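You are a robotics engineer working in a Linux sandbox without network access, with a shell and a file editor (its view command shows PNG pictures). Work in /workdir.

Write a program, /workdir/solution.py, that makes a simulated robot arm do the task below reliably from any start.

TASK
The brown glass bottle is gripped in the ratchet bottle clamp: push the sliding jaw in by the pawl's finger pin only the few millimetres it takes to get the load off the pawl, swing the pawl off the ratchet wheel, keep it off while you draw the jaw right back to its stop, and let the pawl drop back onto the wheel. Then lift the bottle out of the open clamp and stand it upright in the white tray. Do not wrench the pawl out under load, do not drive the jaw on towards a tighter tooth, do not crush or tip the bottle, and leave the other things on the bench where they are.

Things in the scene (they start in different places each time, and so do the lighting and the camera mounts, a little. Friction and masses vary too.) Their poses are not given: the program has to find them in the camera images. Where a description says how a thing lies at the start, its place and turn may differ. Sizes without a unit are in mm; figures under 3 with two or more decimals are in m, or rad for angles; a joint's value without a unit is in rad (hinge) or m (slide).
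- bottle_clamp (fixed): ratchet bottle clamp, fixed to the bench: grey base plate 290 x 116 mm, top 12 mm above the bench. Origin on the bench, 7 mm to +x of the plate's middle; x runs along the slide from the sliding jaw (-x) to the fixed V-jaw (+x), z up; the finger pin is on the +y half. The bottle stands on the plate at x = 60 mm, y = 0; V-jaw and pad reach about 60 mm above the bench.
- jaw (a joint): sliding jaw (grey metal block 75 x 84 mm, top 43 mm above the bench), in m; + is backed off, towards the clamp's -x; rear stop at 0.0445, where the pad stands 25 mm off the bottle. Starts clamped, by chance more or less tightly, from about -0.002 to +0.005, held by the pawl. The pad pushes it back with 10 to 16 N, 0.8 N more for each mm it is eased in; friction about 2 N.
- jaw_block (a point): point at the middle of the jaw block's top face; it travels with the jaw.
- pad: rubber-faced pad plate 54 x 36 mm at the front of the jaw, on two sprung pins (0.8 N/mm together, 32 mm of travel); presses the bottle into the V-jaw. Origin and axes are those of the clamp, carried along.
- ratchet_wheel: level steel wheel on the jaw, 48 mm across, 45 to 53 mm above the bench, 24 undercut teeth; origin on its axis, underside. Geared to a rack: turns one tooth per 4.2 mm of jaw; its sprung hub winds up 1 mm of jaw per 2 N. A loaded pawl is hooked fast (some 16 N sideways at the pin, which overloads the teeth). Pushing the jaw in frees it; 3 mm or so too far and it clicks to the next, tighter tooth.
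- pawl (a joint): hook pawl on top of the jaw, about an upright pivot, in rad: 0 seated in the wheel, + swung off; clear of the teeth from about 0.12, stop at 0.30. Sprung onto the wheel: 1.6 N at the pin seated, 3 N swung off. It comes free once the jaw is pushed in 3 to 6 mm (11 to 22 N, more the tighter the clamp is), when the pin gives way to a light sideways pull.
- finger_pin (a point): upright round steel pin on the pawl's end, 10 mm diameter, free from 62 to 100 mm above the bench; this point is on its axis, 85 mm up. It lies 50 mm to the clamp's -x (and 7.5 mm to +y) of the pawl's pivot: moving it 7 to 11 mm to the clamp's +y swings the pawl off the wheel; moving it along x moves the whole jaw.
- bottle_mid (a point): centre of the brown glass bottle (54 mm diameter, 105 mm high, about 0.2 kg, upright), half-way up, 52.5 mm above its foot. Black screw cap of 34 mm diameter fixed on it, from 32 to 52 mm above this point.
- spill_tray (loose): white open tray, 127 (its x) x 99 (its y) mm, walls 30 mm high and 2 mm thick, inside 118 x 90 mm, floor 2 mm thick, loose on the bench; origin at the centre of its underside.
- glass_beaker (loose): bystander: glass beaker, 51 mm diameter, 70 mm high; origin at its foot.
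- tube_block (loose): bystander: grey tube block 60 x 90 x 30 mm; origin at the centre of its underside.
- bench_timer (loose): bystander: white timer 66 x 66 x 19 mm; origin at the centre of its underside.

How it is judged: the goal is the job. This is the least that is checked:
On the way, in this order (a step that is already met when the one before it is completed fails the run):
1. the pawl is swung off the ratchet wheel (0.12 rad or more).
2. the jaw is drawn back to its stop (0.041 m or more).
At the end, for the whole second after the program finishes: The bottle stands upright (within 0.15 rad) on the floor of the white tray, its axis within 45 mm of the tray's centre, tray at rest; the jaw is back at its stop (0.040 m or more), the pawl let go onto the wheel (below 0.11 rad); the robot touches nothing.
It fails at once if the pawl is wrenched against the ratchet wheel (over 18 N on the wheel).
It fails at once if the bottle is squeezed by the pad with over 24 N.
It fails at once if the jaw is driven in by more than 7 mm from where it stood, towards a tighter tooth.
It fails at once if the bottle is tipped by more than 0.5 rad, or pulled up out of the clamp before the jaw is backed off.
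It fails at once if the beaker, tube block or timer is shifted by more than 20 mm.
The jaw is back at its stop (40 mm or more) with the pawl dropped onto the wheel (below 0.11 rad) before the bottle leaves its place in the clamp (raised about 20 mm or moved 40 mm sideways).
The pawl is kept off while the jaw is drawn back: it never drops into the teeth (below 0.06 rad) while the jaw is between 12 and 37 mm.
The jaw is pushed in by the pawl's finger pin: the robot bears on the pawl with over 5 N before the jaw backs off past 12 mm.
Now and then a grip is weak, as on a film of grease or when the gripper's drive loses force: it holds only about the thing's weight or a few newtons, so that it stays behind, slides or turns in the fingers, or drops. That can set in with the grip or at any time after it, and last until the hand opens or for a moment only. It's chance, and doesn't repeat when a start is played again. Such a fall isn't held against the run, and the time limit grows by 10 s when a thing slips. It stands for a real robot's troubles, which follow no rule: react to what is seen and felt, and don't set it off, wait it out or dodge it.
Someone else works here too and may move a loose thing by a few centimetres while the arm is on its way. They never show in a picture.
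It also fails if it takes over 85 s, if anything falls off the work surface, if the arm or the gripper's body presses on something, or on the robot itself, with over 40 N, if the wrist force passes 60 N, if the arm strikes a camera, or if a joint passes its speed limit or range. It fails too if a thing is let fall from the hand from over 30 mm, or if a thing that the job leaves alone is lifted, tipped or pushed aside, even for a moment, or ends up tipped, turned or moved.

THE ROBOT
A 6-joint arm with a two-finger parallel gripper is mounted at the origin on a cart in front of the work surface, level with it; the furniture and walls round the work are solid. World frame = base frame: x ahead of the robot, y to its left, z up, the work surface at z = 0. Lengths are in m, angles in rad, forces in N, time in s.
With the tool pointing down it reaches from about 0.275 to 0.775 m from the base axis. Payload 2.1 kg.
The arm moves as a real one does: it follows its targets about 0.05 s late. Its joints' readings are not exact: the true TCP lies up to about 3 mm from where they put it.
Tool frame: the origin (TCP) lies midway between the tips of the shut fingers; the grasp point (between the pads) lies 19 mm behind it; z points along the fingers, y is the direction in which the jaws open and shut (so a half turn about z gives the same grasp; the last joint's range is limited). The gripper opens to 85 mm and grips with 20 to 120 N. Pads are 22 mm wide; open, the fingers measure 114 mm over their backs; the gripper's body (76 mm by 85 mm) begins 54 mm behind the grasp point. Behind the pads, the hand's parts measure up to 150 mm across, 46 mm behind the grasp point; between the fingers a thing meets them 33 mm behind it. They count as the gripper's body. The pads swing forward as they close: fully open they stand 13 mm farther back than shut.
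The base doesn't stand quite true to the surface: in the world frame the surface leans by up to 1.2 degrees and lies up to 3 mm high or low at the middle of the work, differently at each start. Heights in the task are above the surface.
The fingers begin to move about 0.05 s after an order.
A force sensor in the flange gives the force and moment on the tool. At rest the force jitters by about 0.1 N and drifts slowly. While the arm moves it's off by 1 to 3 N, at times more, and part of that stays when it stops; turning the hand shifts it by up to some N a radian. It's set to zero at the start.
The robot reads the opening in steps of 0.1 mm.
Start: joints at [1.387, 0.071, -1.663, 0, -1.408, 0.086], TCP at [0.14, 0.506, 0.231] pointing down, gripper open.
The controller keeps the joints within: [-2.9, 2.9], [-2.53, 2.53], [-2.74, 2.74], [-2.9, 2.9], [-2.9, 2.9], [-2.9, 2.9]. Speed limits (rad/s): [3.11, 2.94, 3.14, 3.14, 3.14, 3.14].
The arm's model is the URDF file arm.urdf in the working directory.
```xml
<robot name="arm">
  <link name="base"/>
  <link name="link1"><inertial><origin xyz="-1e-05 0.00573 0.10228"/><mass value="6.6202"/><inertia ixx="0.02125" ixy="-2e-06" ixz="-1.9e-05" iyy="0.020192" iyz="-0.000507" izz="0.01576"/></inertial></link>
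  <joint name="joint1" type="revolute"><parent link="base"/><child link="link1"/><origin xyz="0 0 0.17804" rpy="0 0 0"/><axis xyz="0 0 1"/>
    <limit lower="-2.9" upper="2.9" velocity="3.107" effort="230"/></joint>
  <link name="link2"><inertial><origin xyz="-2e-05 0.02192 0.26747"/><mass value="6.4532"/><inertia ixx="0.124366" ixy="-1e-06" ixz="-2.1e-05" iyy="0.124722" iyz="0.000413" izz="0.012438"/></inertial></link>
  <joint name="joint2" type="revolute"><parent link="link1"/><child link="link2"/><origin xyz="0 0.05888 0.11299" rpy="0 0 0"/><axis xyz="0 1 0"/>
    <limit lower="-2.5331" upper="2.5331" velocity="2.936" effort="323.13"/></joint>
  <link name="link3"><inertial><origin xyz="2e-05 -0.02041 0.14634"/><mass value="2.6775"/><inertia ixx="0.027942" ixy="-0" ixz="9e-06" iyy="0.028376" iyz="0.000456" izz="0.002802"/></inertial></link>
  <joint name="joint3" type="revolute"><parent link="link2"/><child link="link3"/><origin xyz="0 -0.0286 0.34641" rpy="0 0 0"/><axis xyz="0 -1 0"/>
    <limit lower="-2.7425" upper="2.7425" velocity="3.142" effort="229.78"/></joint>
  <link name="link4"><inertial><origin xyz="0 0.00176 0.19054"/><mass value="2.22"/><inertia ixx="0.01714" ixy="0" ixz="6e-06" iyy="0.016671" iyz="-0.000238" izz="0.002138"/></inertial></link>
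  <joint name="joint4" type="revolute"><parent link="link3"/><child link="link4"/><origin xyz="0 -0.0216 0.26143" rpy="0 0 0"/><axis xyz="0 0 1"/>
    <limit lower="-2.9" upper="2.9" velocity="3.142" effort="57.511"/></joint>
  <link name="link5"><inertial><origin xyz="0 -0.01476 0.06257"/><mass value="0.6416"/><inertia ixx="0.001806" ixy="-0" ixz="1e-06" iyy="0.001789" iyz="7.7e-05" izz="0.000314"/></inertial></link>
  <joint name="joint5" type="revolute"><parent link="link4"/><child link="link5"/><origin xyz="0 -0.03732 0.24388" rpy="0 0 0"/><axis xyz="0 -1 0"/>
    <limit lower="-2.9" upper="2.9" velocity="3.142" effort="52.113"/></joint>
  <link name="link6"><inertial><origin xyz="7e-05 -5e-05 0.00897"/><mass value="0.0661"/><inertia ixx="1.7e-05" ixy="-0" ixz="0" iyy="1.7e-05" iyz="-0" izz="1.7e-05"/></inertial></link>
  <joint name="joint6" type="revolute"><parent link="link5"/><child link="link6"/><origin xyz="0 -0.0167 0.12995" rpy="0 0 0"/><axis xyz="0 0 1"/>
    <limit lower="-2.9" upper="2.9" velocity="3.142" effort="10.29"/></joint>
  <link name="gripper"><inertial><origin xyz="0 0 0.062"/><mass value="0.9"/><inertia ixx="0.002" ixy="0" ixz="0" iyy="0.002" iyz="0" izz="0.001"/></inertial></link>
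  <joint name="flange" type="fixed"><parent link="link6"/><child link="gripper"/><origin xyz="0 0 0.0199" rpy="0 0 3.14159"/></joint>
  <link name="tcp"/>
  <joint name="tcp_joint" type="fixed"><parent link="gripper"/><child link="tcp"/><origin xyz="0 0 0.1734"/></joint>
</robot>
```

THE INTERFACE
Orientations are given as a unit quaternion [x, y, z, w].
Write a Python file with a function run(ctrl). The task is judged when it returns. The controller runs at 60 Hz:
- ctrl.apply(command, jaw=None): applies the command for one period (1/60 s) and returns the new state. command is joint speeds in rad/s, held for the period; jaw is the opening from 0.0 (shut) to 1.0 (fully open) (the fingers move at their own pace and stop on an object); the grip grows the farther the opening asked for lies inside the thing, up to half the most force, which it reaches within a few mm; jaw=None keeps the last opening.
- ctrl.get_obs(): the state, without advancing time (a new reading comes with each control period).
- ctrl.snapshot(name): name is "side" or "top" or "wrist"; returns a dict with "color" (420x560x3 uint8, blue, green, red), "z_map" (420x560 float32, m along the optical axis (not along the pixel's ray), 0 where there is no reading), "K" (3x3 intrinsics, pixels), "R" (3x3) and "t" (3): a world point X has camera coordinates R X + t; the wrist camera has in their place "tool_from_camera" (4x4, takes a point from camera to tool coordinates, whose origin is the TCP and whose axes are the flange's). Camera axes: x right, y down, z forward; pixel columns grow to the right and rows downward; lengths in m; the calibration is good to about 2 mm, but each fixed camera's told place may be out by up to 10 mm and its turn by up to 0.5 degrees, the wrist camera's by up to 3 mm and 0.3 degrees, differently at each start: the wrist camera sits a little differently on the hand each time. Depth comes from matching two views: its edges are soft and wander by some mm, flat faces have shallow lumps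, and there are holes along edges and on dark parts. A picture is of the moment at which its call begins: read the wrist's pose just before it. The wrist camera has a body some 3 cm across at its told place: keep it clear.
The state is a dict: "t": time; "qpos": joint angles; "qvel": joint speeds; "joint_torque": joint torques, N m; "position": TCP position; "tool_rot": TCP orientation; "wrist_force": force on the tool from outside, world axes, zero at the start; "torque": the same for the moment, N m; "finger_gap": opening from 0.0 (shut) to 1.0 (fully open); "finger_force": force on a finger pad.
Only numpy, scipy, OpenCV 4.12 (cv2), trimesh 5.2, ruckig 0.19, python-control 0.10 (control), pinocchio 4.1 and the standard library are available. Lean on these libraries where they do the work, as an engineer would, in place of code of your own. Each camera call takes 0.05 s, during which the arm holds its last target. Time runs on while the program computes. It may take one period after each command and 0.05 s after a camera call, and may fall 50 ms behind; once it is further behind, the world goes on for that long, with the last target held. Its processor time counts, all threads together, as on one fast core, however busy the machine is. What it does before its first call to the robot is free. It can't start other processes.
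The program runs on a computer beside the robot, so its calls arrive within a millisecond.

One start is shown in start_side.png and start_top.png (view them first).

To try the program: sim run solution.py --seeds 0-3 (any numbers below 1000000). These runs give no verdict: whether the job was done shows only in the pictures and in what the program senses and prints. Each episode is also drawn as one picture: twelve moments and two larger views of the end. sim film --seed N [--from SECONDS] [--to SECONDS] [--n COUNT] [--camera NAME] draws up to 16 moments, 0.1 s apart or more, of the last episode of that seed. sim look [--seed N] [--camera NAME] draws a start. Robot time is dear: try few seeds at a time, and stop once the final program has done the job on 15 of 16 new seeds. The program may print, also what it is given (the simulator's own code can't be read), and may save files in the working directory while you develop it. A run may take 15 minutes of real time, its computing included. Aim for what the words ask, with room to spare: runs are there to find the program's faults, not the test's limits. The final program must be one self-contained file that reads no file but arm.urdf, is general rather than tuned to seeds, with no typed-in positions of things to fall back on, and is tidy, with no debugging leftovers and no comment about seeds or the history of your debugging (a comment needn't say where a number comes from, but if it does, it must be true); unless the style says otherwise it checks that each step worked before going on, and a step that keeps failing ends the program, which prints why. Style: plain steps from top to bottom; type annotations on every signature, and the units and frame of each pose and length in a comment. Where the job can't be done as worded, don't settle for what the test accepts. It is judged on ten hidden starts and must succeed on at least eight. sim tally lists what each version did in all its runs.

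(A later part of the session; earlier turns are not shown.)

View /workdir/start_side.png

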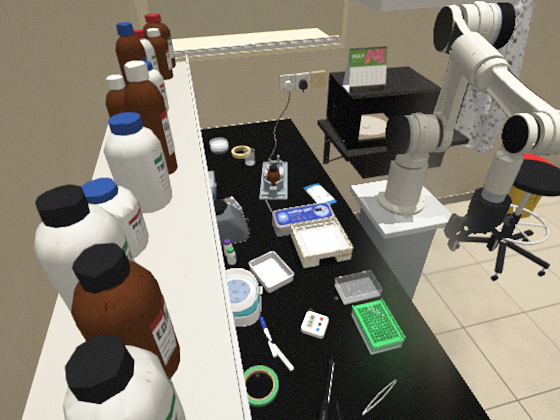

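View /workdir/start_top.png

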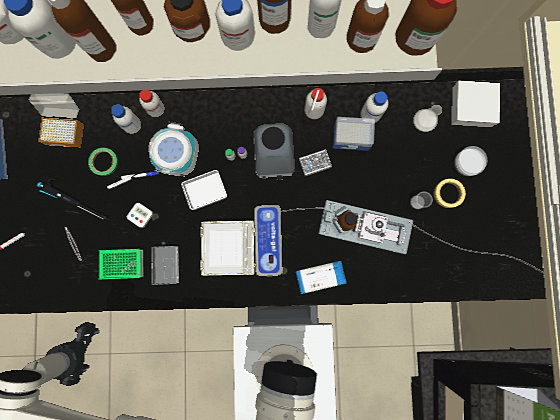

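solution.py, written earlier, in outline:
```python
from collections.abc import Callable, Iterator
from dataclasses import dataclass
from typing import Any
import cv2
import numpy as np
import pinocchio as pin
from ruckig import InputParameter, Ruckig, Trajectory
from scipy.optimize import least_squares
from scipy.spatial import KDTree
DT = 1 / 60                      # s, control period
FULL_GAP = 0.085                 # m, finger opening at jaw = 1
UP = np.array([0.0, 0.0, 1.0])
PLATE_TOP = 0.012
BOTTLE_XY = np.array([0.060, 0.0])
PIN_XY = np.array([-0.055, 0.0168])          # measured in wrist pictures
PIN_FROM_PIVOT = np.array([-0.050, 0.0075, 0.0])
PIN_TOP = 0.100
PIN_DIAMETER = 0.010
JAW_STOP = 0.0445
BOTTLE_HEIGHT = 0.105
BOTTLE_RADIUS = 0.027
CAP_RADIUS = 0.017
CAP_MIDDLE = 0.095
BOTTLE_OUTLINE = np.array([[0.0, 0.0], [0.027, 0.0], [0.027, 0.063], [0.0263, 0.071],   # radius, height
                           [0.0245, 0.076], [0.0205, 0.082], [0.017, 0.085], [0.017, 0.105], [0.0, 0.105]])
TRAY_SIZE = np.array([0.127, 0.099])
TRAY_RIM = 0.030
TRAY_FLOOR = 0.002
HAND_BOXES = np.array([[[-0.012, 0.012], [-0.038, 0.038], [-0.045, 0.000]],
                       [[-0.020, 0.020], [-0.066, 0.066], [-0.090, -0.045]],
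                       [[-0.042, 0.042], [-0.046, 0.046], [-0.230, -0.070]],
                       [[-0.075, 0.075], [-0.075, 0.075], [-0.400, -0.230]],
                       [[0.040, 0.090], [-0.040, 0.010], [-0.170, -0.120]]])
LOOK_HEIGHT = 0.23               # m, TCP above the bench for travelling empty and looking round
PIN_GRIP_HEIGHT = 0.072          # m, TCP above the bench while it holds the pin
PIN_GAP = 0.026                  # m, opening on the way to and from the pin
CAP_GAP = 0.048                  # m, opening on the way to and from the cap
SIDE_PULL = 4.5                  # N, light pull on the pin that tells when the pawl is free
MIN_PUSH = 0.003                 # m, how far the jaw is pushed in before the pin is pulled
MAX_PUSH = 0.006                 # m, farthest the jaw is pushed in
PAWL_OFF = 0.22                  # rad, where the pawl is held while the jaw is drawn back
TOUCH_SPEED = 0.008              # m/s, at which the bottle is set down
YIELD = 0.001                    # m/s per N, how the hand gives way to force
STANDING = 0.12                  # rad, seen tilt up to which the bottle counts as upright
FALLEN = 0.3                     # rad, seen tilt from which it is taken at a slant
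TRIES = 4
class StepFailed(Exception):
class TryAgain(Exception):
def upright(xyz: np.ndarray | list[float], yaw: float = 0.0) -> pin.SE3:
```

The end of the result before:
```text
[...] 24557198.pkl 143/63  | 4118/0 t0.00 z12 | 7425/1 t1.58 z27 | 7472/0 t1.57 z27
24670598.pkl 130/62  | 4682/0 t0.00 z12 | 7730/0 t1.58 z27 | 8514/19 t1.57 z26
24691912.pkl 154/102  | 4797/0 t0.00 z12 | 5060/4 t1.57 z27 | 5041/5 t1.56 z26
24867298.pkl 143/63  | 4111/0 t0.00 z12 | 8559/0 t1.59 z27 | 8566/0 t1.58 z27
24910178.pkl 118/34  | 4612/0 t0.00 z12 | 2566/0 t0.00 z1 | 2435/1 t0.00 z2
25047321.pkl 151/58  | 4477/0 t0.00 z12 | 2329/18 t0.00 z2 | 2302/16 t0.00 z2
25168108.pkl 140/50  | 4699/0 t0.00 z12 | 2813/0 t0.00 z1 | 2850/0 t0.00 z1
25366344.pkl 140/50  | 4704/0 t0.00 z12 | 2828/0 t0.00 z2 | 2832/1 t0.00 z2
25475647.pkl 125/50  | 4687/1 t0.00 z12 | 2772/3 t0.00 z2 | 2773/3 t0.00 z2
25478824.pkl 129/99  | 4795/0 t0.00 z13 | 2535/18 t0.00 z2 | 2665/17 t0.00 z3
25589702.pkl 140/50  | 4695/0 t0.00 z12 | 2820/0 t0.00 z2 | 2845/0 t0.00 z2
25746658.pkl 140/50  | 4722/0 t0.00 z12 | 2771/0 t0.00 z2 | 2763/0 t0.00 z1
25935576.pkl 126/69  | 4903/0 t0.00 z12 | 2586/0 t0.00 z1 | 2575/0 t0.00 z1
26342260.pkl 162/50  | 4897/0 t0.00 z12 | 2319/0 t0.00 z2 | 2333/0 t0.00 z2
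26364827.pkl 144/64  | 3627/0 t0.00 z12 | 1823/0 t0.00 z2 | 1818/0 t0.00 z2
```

```bash
cd /workdir; sim run solution.py --seeds 200-207 | grep -v drawn
```

```text
seed 200: ran (42.63 s, 1.17 s of it while the program computed)
  peaks (forces smoothed over 0.04 s; joint_speed as a share of its limit): {'wrist_N': 14.01, 'joint_speed': 0.44}
  printed:
     16.2 s  pawl off after a push of 4.1 mm
     20.3 s  jaw at its stop after 43.6 mm (44.4 mm expected)
     24.0 s  seen: jaw at 42.7 mm, pawl at 0.07 rad
     41.3 s  seen: bottle upright, foot 2 mm from the tray's middle and 1 mm up
     41.3 s  done
seed 201: ran (39.92 s, 1.13 s of it while the program computed)
  peaks (forces smoothed over 0.04 s; joint_speed as a share of its limit): {'wrist_N': 11.72, 'joint_speed': 0.36}
  printed:
     14.3 s  pawl off after a push of 3.5 mm
     18.2 s  jaw at its stop after 40.5 mm (40.5 mm expected)
     22.0 s  seen: jaw at 44.1 mm, pawl at 0.10 rad
     38.6 s  seen: bottle upright, foot 5 mm from the tray's middle and 2 mm up
     38.6 s  done
seed 202: ran (40.61 s, 1.01 s of it while the program computed)
  peaks (forces smoothed over 0.04 s; joint_speed as a share of its limit): {'wrist_N': 13.04, 'joint_speed': 0.4}
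  printed:
     14.4 s  pawl off after a push of 3.5 mm
     18.6 s  jaw at its stop after 43.1 mm (42.4 mm expected)
     22.1 s  seen: jaw at 45.2 mm, pawl at 0.11 rad
     39.3 s  seen: bottle upright, foot 7 mm from the tray's middle and 2 mm up
     39.3 s  done
seed 203: ran (41.0 s, 1.0 s of it while the program computed)
  peaks (forces smoothed over 0.04 s; joint_speed as a share of its limit): {'wrist_N': 12.54, 'joint_speed': 0.36}; upsets: ['spill_tray was moved 23 mm at 31.4 s']
  printed:
     14.9 s  pawl off after a push of 4.4 mm
     18.8 s  jaw at its stop after 40.3 mm (40.4 mm expected)
     22.6 s  seen: jaw at 43.4 mm, pawl at 0.09 rad
     39.6 s  seen: bottle upright, foot 3 mm from the tray's middle and 2 mm up
     39.6 s  done
seed 204: ran (40.68 s, 0.89 s of it while the program computed)
  peaks (forces smoothed over 0.04 s; joint_speed as a share of its limit): {'wrist_N': 10.88, 'joint_speed': 0.29}
  printed:
     15.2 s  pawl off after a push of 3.2 mm
     19.2 s  jaw at its stop after 40.4 mm (39.8 mm expected)
     22.6 s  seen: jaw at 44.2 mm, pawl at 0.09 rad
     39.3 s  seen: bottle upright, foot 3 mm from the tray's middle and 1 mm up
     39.3 s  done
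seed 205: ran (42.16 s, 0.81 s of it while the program computed)
  peaks (forces smoothed over 0.04 s; joint_speed as a share of its limit): {'wrist_N': 14.28, 'joint_speed': 0.3}; upsets: ['spill_tray was moved 21 mm at 32.2 s']
  printed:
     15.7 s  pawl off after a push of 3.7 mm
     19.9 s  jaw at its stop after 43.4 mm (43.4 mm expected)
     23.8 s  seen: jaw at 45.0 mm, pawl at 0.08 rad
     40.8 s  seen: bottle upright, foot 3 mm from the tray's middle and 2 mm up
     40.8 s  done
seed 206: ran (40.57 s, 0.88 s of it while the program computed)
  peaks (forces smoothed over 0.04 s; joint_speed as a share of its limit): {'wrist_N': 12.52, 'joint_speed': 0.39}; upsets: ['spill_tray was moved 22 mm at 30.9 s']
  printed:
     14.3 s  pawl off after a push of 3.4 mm
     18.2 s  jaw at its stop after 40.9 mm (40.8 mm expected)
     21.6 s  seen: jaw at 43.6 mm, pawl at 0.10 rad
     39.2 s  seen: bottle upright, foot 8 mm from the tray's middle and 1 mm up
     39.2 s  done
seed 207: ran (42.07 s, 0.92 s of it while the program computed)
  peaks (forces smoothed over 0.04 s; joint_speed as a share of its limit): {'wrist_N': 12.98, 'joint_speed': 0.37}; upsets: ['spill_tray was moved 16 mm at 1.7 s']
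  printed:
     16.6 s  pawl off after a push of 3.4 mm
     20.6 s  jaw at its stop after 41.1 mm (40.1 mm expected)
     24.2 s  seen: jaw at 44.4 mm, pawl at 0.10 rad
     40.7 s  seen: bottle upright, foot 1 mm from the tray's middle and 2 mm up
     40.7 s  done
8 run
```

```bash
cd /workdir; cat solution.py dev/log.py > dev/i6.py; cat >> dev/i6.py <<'E'
_lp=lower_pawl
def lower_pawl(hold):
    _lp(hold);a=hold.arm;a.wait(.6,PIN_GAP);a.move(a.target()*upright([0,0,-.035]));a.wait(.3);a.look('wrist')
    NOTE.update(F=(a.bench*hold.seat).homogeneous);raise StepFailed('measuring only')
E
sim run dev/i6.py --seeds 202,100 | tee dev/o.txt | grep -v drawn; cat > dev/a12.py <<'E'
import sys;sys.path.insert(0,'/workdir')
from solution import *
import pickle
ims=[]
for f in sys.argv[1:]:
  log,shots,N=pickle.load(open(f,'rb'));F=pin.SE3(N['F']);row=[]
  w=[s for s in shots if s[0]=='wrist']
  for (n,o,s),x0 in ((w[4],-.01),(w[-1],-.052)):
    cam=F.inverse()*pin.SE3(pin.Quaternion(o['tool_rot']).matrix(),o['position'])*pin.SE3(s['tool_from_camera'])
    X,Y=np.meshgrid(x0+np.arange(800)*.0001,.015-np.arange(800)*.0001);Q=transform(cam.inverse(),np.c_[X.ravel(),Y.ravel(),np.full(X.size,.053-.072)])@s['K'].T
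    row.append(cv2.remap(s['color'],(Q[:,0]/Q[:,2]).reshape(X.shape).astype('f4'),(Q[:,1]/Q[:,2]).reshape(X.shape).astype('f4'),cv2.INTER_CUBIC))
    P=unproject(s,cam).points+[0,0,.072]
    xs=np.arange(x0+.012,x0+.065,.004);e=P[(abs(P[:,2]-.040)<.004)&(P[:,1]<-.05)];a=np.polyfit(xs,[np.percentile(e[abs(e[:,0]-x)<.002,1],3) for x in xs],1)
    p=P[(P[:,2]>.075)&(P[:,2]<.094)&(abs(P[:,0]-x0-.01)<.006)&(abs(P[:,1])<.015)];p=p[abs(p[:,0]-np.median(p[:,0]))<.002]
    y=np.percentile(p[:,1],25);print(f,'edge yaw %.4f  pin face from jaw edge %.2f mm'%(a[0],(y-np.mean(np.polyval(a,xs)))*1e3))
  ims.append(np.hstack(row))
cv2.imwrite('m.png',np.vstack(ims))
E
python dev/a12.py $(grep -o '/workdir/dev/logs.*' dev/o.txt)
```

View /workdir/m.png

```text
seed 202: ran (22.55 s, 0.42 s of it while the program computed)
  peaks (forces smoothed over 0.04 s; joint_speed as a share of its limit): {'wrist_N': 12.9, 'joint_speed': 0.29}
  printed:
     14.3 s  pawl off after a push of 3.5 mm
     18.5 s  jaw at its stop after 43.0 mm (42.3 mm expected)
     21.2 s  stopped: measuring only
    /workdir/dev/logs/26797572.pkl
seed 100: ran (22.92 s, 0.58 s of it while the program computed)
  peaks (forces smoothed over 0.04 s; joint_speed as a share of its limit): {'wrist_N': 11.81, 'joint_speed': 0.29}
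  printed:
     14.9 s  pawl off after a push of 3.9 mm
     18.8 s  jaw at its stop after 40.2 mm (40.1 mm expected)
     21.6 s  stopped: measuring only
    /workdir/dev/logs/26812427.pkl
2 run
/workdir/dev/logs/26797572.pkl edge yaw -0.0056  pin face from jaw edge 54.07 mm
/workdir/dev/logs/26797572.pkl edge yaw -0.0053  pin face from jaw edge 57.96 mm
/workdir/dev/logs/26812427.pkl edge yaw -0.0051  pin face from jaw edge 54.27 mm
/workdir/dev/logs/26812427.pkl edge yaw -0.0059  pin face from jaw edge 58.49 mm
```

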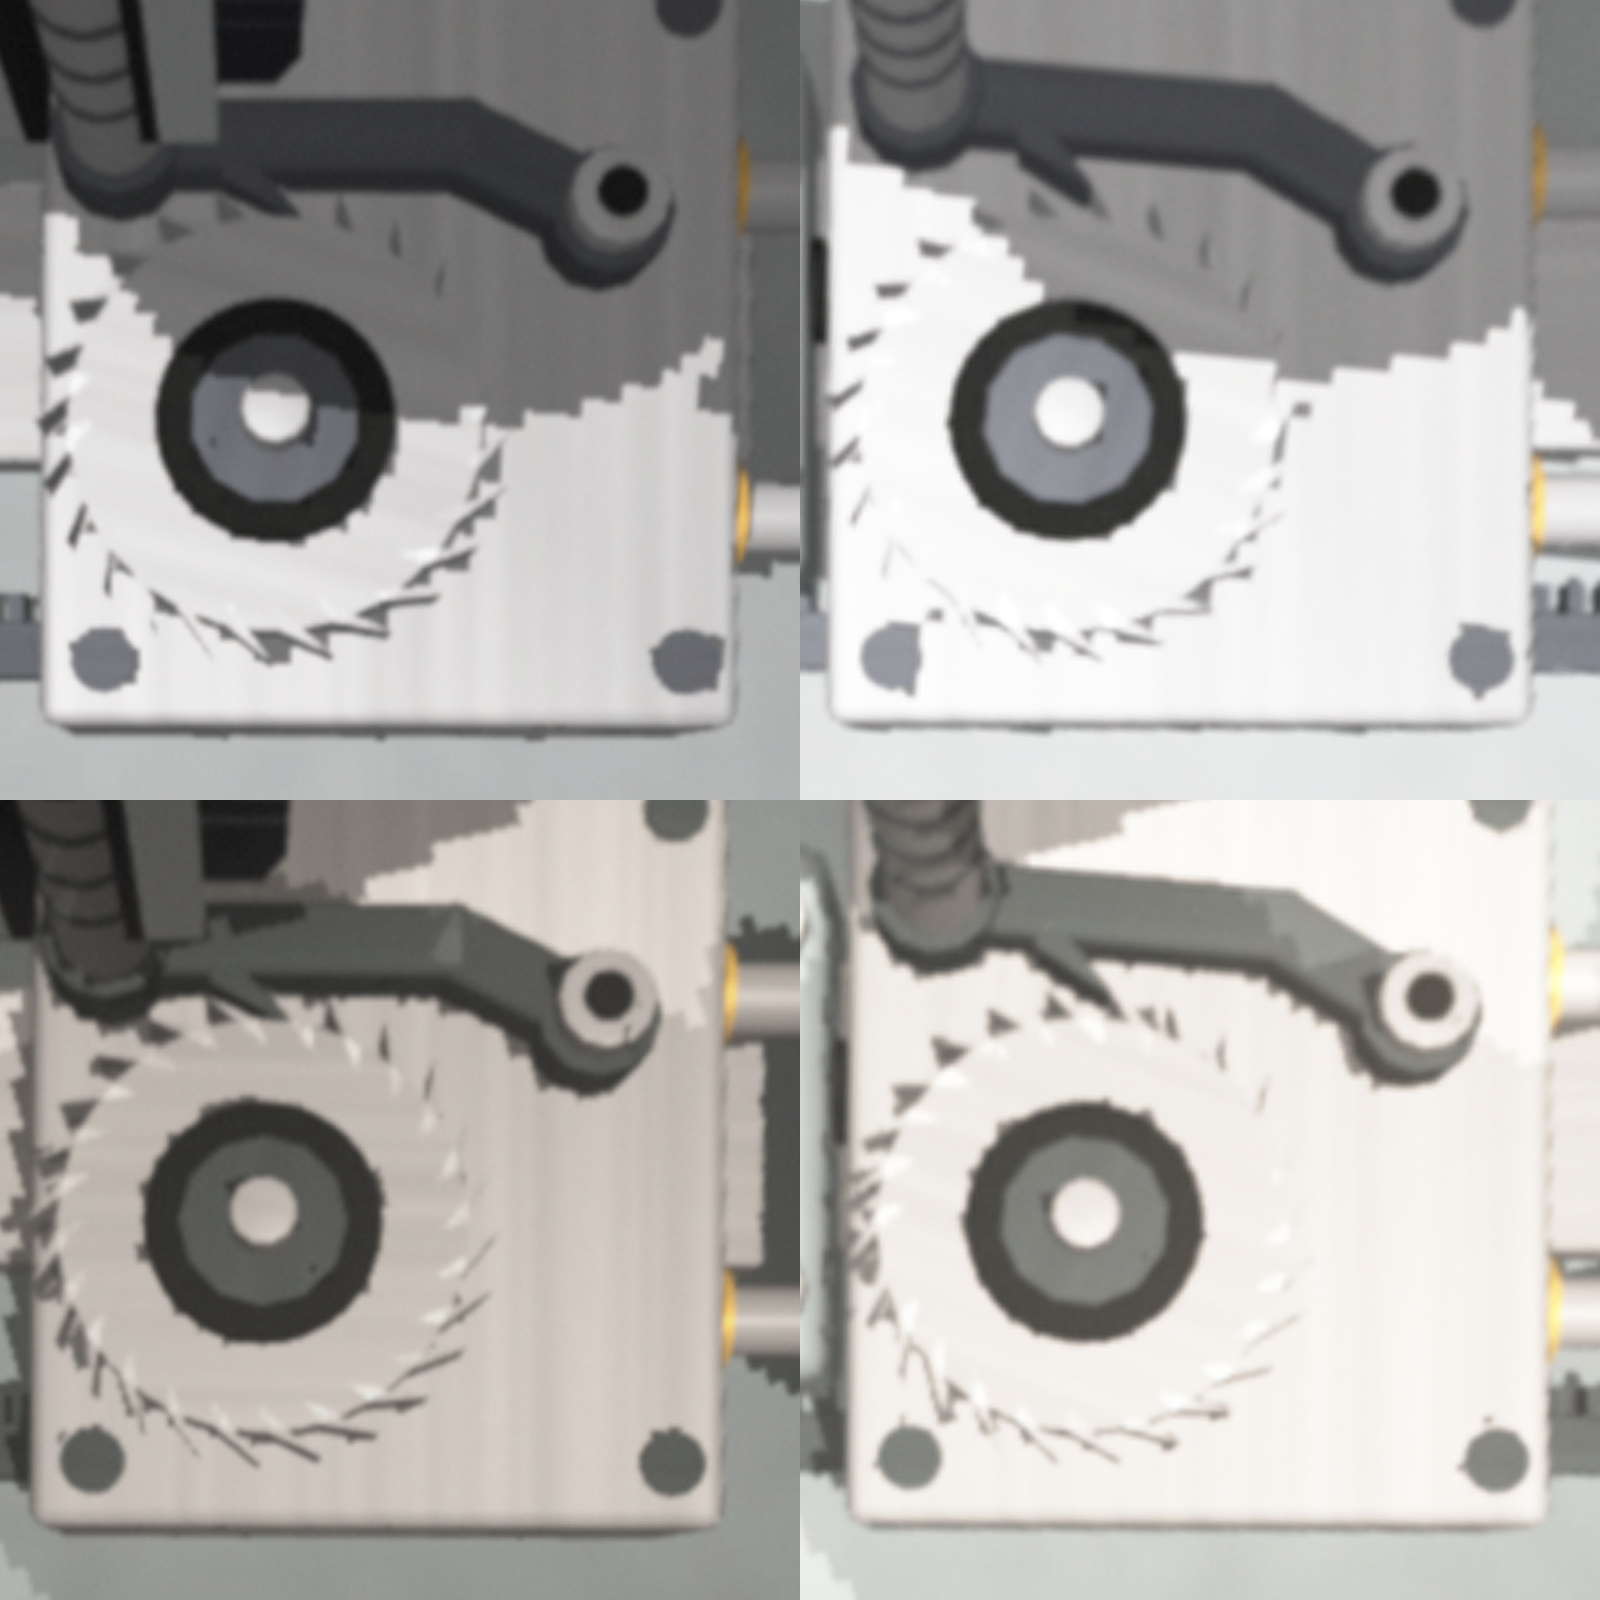

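```bash
cd /workdir; sim run solution.py --seeds 208-215 | grep -v drawn; python - <<'E'
import cv2,numpy as np,glob
im=[cv2.resize(cv2.imread(sorted(glob.glob(f'pics/film_*_{n}.png'),key=lambda f:int(f.split('_')[1]))[0])[675:],None,fx=.72,fy=.72)[:290] for n in range(200,216)]
for k in (0,1): cv2.imwrite(f'm{k+2}.png',np.vstack([np.hstack(im[i:i+2]) for i in range(8*k,8*k+8,2)]))
E
sim tally solution.py | tail -30
```

View /workdir/m2.png

View /workdir/m3.png

```text
seed 208: ran (39.52 s, 1.18 s of it while the program computed)
  peaks (forces smoothed over 0.04 s; joint_speed as a share of its limit): {'wrist_N': 14.25, 'joint_speed': 0.34}
  printed:
     13.6 s  pawl off after a push of 4.2 mm
     18.0 s  jaw at its stop after 43.5 mm (41.6 mm expected)
     21.6 s  seen: jaw at 45.6 mm, pawl at 0.10 rad
     38.2 s  seen: bottle upright, foot 7 mm from the tray's middle and 2 mm up
     38.2 s  done
seed 209: ran (40.63 s, 0.99 s of it while the program computed)
  peaks (forces smoothed over 0.04 s; joint_speed as a share of its limit): {'wrist_N': 16.45, 'joint_speed': 0.31}
  printed:
     14.9 s  pawl off after a push of 4.8 mm
     19.5 s  jaw at its stop after 46.1 mm (44.7 mm expected)
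     23.0 s  seen: jaw at 45.4 mm, pawl at 0.09 rad
     39.3 s  seen: bottle upright, foot 5 mm from the tray's middle and 2 mm up
     39.3 s  done
seed 210: ran (40.87 s, 0.97 s of it while the program computed)
  peaks (forces smoothed over 0.04 s; joint_speed as a share of its limit): {'wrist_N': 10.97, 'joint_speed': 0.42}; upsets: ['spill_tray was moved 23 mm at 30.9 s']
  printed:
     14.2 s  pawl off after a push of 4.2 mm
     17.8 s  jaw at its stop after 39.4 mm (40.8 mm expected)
     21.6 s  seen: jaw at 43.2 mm, pawl at 0.08 rad
     39.5 s  seen: bottle upright, foot 3 mm from the tray's middle and 2 mm up
     39.5 s  done
seed 211: ran (42.31 s, 1.04 s of it while the program computed)
  peaks (forces smoothed over 0.04 s; joint_speed as a share of its limit): {'wrist_N': 16.92, 'joint_speed': 0.38}; upsets: ['spill_tray was moved 22 mm at 32.5 s']
  printed:
     15.4 s  pawl off after a push of 4.6 mm
     19.9 s  jaw at its stop after 46.5 mm (45.6 mm expected)
     23.5 s  seen: jaw at 44.6 mm, pawl at 0.07 rad
     41.0 s  seen: bottle upright, foot 5 mm from the tray's middle and 1 mm up
     41.0 s  done
seed 212: ran (40.83 s, 0.97 s of it while the program computed)
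  peaks (forces smoothed over 0.04 s; joint_speed as a share of its limit): {'wrist_N': 12.54, 'joint_speed': 0.42}
  printed:
     14.8 s  pawl off after a push of 3.5 mm
     18.8 s  jaw at its stop after 43.0 mm (43.0 mm expected)
     22.2 s  seen: jaw at 43.8 mm, pawl at 0.11 rad
     39.5 s  seen: bottle upright, foot 8 mm from the tray's middle and 1 mm up
     39.5 s  done
seed 213: ran (39.99 s, 0.97 s of it while the program computed)
  peaks (forces smoothed over 0.04 s; joint_speed as a share of its limit): {'wrist_N': 14.06, 'joint_speed': 0.3}
  printed:
     14.2 s  pawl off after a push of 4.5 mm
     18.4 s  jaw at its stop after 43.1 mm (42.9 mm expected)
     22.1 s  seen: jaw at 43.9 mm, pawl at 0.09 rad
     38.6 s  seen: bottle upright, foot 3 mm from the tray's middle and 2 mm up
     38.6 s  done
seed 214: ran (42.37 s, 0.9 s of it while the program computed)
  peaks (forces smoothed over 0.04 s; joint_speed as a share of its limit): {'wrist_N': 14.05, 'joint_speed': 0.49}; upsets: ['spill_tray was moved 24 mm at 1.9 s']
  printed:
     15.1 s  pawl off after a push of 4.2 mm
     19.6 s  jaw at its stop after 43.7 mm (42.3 mm expected)
     23.2 s  seen: jaw at 44.3 mm, pawl at 0.07 rad
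     41.0 s  seen: bottle upright, foot 6 mm from the tray's middle and 1 mm up
     41.0 s  done
seed 215: ran (40.77 s, 0.95 s of it while the program computed)
  peaks (forces smoothed over 0.04 s; joint_speed as a share of its limit): {'wrist_N': 12.19, 'joint_speed': 0.42}; upsets: ['spill_tray was moved 25 mm at 1.8 s']
  printed:
     14.7 s  pawl off after a push of 4.0 mm
     18.8 s  jaw at its stop after 40.3 mm (39.7 mm expected)
     22.6 s  seen: jaw at 44.5 mm, pawl at -0.01 rad
     39.4 s  seen: bottle upright, foot 6 mm from the tray's middle and 2 mm up
     39.4 s  done
8 run
versions 1-10: 29 runs
version 11, dev/i1.py: 2 runs, on seeds 6-7; peak wrist force 11 N, highest fall 30 mm, largest shift of a thing to be left alone 0 mm
version 12, dev/i3.py: 1 runs, on seeds 10; peak wrist force 13 N, highest fall 7 mm, largest shift of a thing to be left alone 0 mm
version 13, dev/i4.py: 1 runs, on seeds 11; peak wrist force 11 N, highest fall 0 mm, largest shift of a thing to be left alone 0 mm
version 14, dev/i4.py: 1 runs, on seeds 11; peak wrist force 14 N, highest fall 0 mm, largest shift of a thing to be left alone 0 mm
version 15, dev/t.py: 2 runs, on seeds 2,5; peak wrist force 17 N, highest fall 0 mm, largest shift of a thing to be left alone 0 mm
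version 16, dev/i4.py: 1 runs, on seeds 11; peak wrist force 18 N, highest fall 0 mm, largest shift of a thing to be left alone 0 mm
version 17, dev/i4.py: 1 runs, on seeds 11; peak wrist force 17 N, highest fall 0 mm, largest shift of a thing to be left alone 0 mm
version 18, dev/i5.py: 1 runs, on seeds 12; peak wrist force 14 N, highest fall 0 mm, largest shift of a thing to be left alone 0 mm
version 19, solution.py: 8 runs, on seeds 100-107; peak wrist force 14 N, highest fall 0 mm, largest shift of a thing to be left alone 0 mm
version 20, dev/t.py: 2 runs, on seeds 103-104; peak wrist force 11 N, highest fall 0 mm, largest shift of a thing to be left alone 0 mm
version 21, solution.py as it stands: 16 runs, on seeds 200-215; peak wrist force 17 N, highest fall 0 mm, largest shift of a thing to be left alone 0 mm
version 22, dev/i6.py: 2 runs, on seeds 100,202; peak wrist force 13 N, highest fall 0 mm, largest shift of a thing to be left alone 0 mm
```

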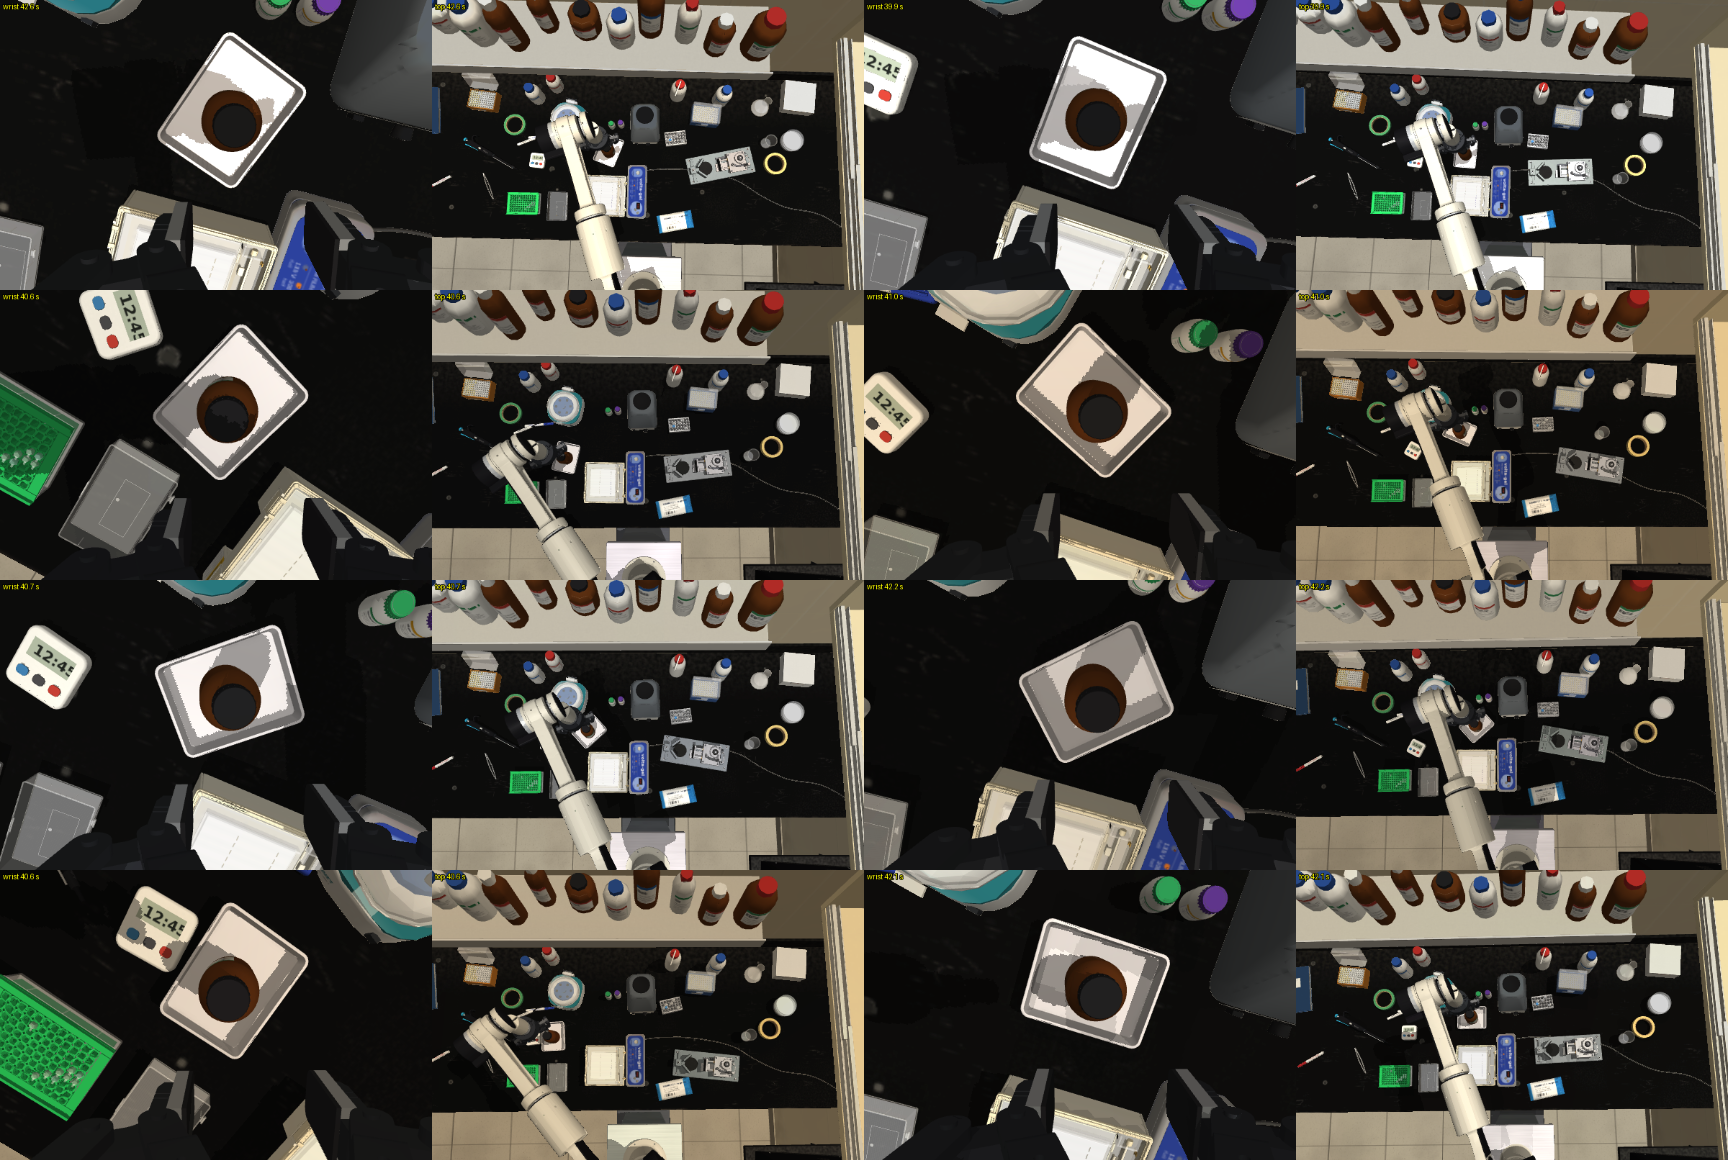

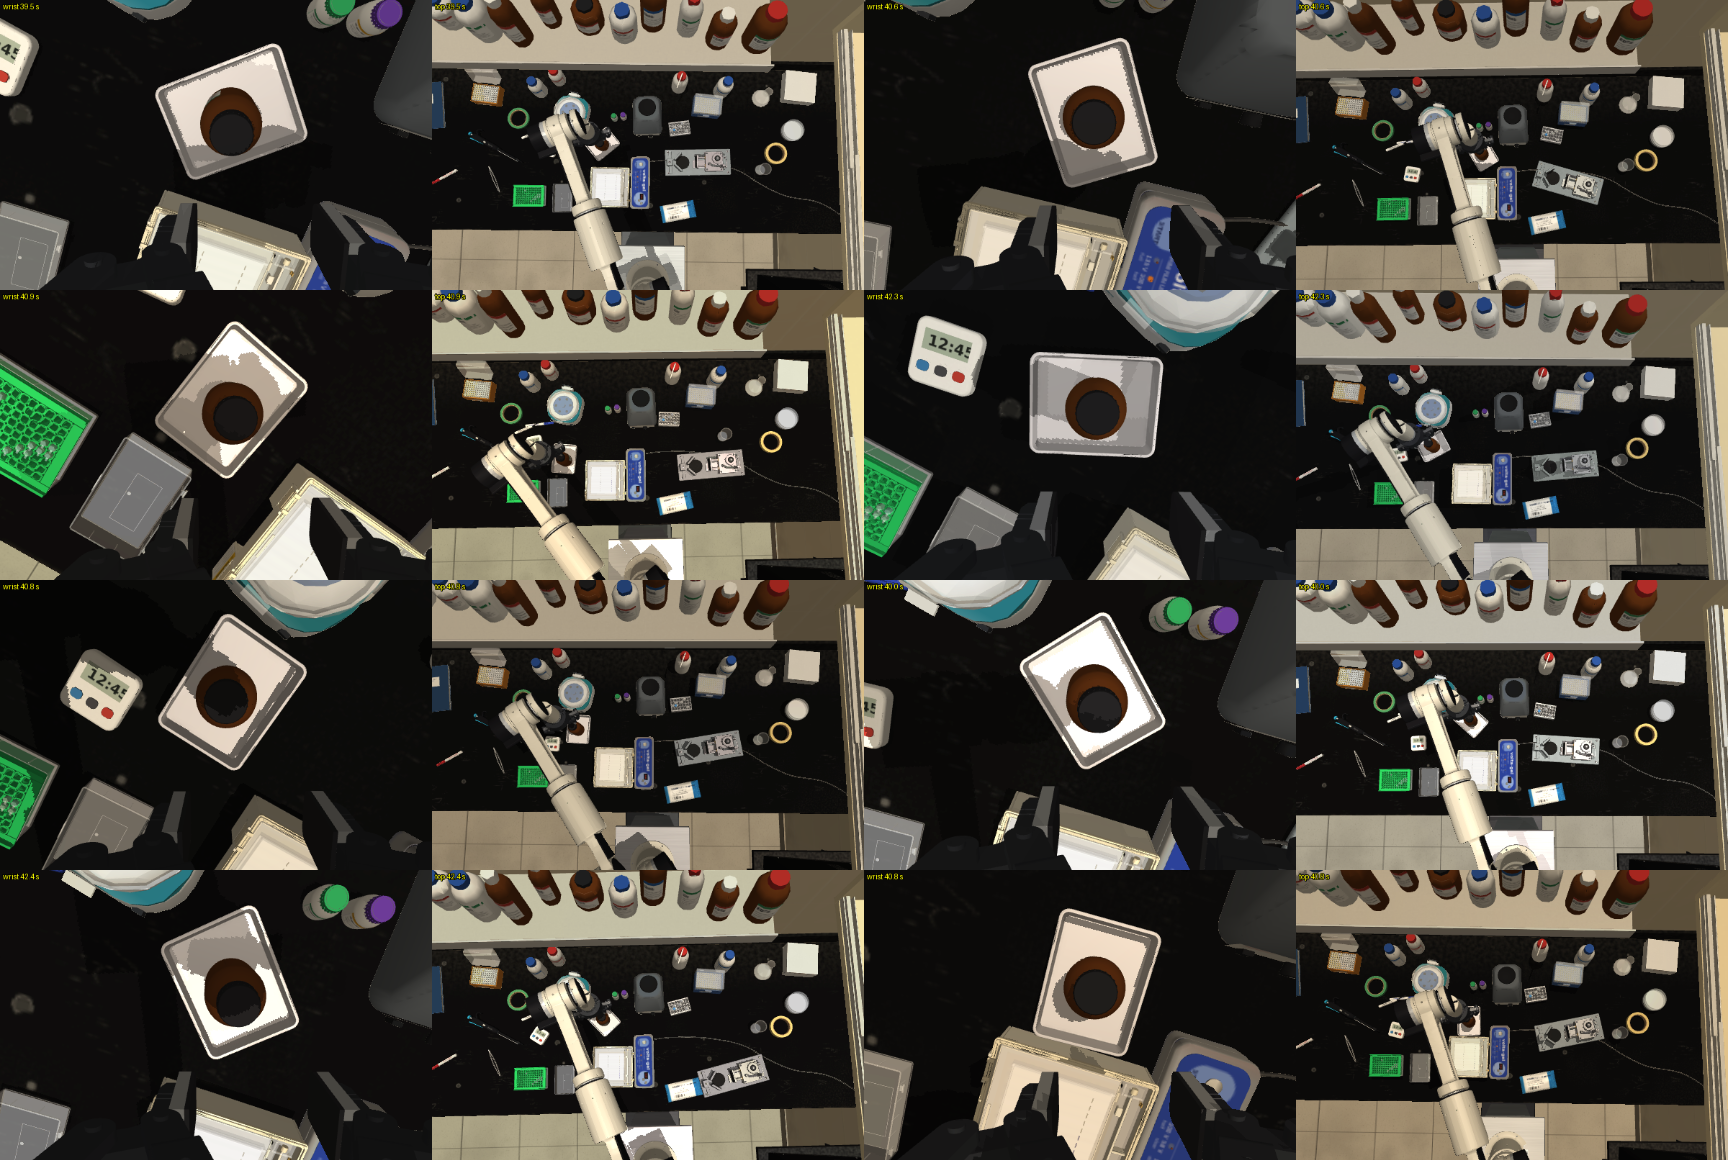

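```bash
cd /workdir; grep -n -i -E "seed|debug|pickle|NOTE|TODO|open\(" solution.py; python - <<'E'
import ast
t=ast.parse(open('solution.py').read())
print([f.name for f in ast.walk(t) if isinstance(f,ast.FunctionDef) and (f.returns is None or any(a.annotation is None and a.arg!='self' for a in f.args.args))])
E
sim tally dev/i1.py | head -8; sim tally dev/i2.py | head -8; sim tally | head -12; rm -f m.png m2.png m3.png; rm -rf dev/logs dev/tops __pycache__; wc -l solution.py
```

```text
[]
versions 1-10: 29 runs
version 11, dev/i1.py as it stands: 2 runs, on seeds 6-7; peak wrist force 11 N, highest fall 30 mm, largest shift of a thing to be left alone 0 mm
version 12, dev/i3.py: 1 runs, on seeds 10; peak wrist force 13 N, highest fall 7 mm, largest shift of a thing to be left alone 0 mm
version 13, dev/i4.py: 1 runs, on seeds 11; peak wrist force 11 N, highest fall 0 mm, largest shift of a thing to be left alone 0 mm
version 14, dev/i4.py: 1 runs, on seeds 11; peak wrist force 14 N, highest fall 0 mm, largest shift of a thing to be left alone 0 mm
version 15, dev/t.py: 2 runs, on seeds 2,5; peak wrist force 17 N, highest fall 0 mm, largest shift of a thing to be left alone 0 mm
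version 16, dev/i4.py: 1 runs, on seeds 11; peak wrist force 18 N, highest fall 0 mm, largest shift of a thing to be left alone 0 mm
version 17, dev/i4.py: 1 runs, on seeds 11; peak wrist force 17 N, highest fall 0 mm, largest shift of a thing to be left alone 0 mm
versions 1-10: 29 runs
version 11, dev/i1.py: 2 runs, on seeds 6-7; peak wrist force 11 N, highest fall 30 mm, largest shift of a thing to be left alone 0 mm
version 12, dev/i3.py: 1 runs, on seeds 10; peak wrist force 13 N, highest fall 7 mm, largest shift of a thing to be left alone 0 mm
version 13, dev/i4.py: 1 runs, on seeds 11; peak wrist force 11 N, highest fall 0 mm, largest shift of a thing to be left alone 0 mm
version 14, dev/i4.py: 1 runs, on seeds 11; peak wrist force 14 N, highest fall 0 mm, largest shift of a thing to be left alone 0 mm
version 15, dev/t.py: 2 runs, on seeds 2,5; peak wrist force 17 N, highest fall 0 mm, largest shift of a thing to be left alone 0 mm
version 16, dev/i4.py: 1 runs, on seeds 11; peak wrist force 18 N, highest fall 0 mm, largest shift of a thing to be left alone 0 mm
version 17, dev/i4.py: 1 runs, on seeds 11; peak wrist force 17 N, highest fall 0 mm, largest shift of a thing to be left alone 0 mm
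versions 1-10: 29 runs
version 11, dev/i1.py: 2 runs, on seeds 6-7; peak wrist force 11 N, highest fall 30 mm, largest shift of a thing to be left alone 0 mm
version 12, dev/i3.py: 1 runs, on seeds 10; peak wrist force 13 N, highest fall 7 mm, largest shift of a thing to be left alone 0 mm
version 13, dev/i4.py: 1 runs, on seeds 11; peak wrist force 11 N, highest fall 0 mm, largest shift of a thing to be left alone 0 mm
version 14, dev/i4.py: 1 runs, on seeds 11; peak wrist force 14 N, highest fall 0 mm, largest shift of a thing to be left alone 0 mm
version 15, dev/t.py: 2 runs, on seeds 2,5; peak wrist force 17 N, highest fall 0 mm, largest shift of a thing to be left alone 0 mm
version 16, dev/i4.py: 1 runs, on seeds 11; peak wrist force 18 N, highest fall 0 mm, largest shift of a thing to be left alone 0 mm
version 17, dev/i4.py: 1 runs, on seeds 11; peak wrist force 17 N, highest fall 0 mm, largest shift of a thing to be left alone 0 mm
version 18, dev/i5.py: 1 runs, on seeds 12; peak wrist force 14 N, highest fall 0 mm, largest shift of a thing to be left alone 0 mm
version 19, solution.py: 8 runs, on seeds 100-107; peak wrist force 14 N, highest fall 0 mm, largest shift of a thing to be left alone 0 mm
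version 20, dev/t.py: 2 runs, on seeds 103-104; peak wrist force 11 N, highest fall 0 mm, largest shift of a thing to be left alone 0 mm
version 21, solution.py as it stands: 16 runs, on seeds 200-215; peak wrist force 17 N, highest fall 0 mm, largest shift of a thing to be left alone 0 mm
889 solution.py
```

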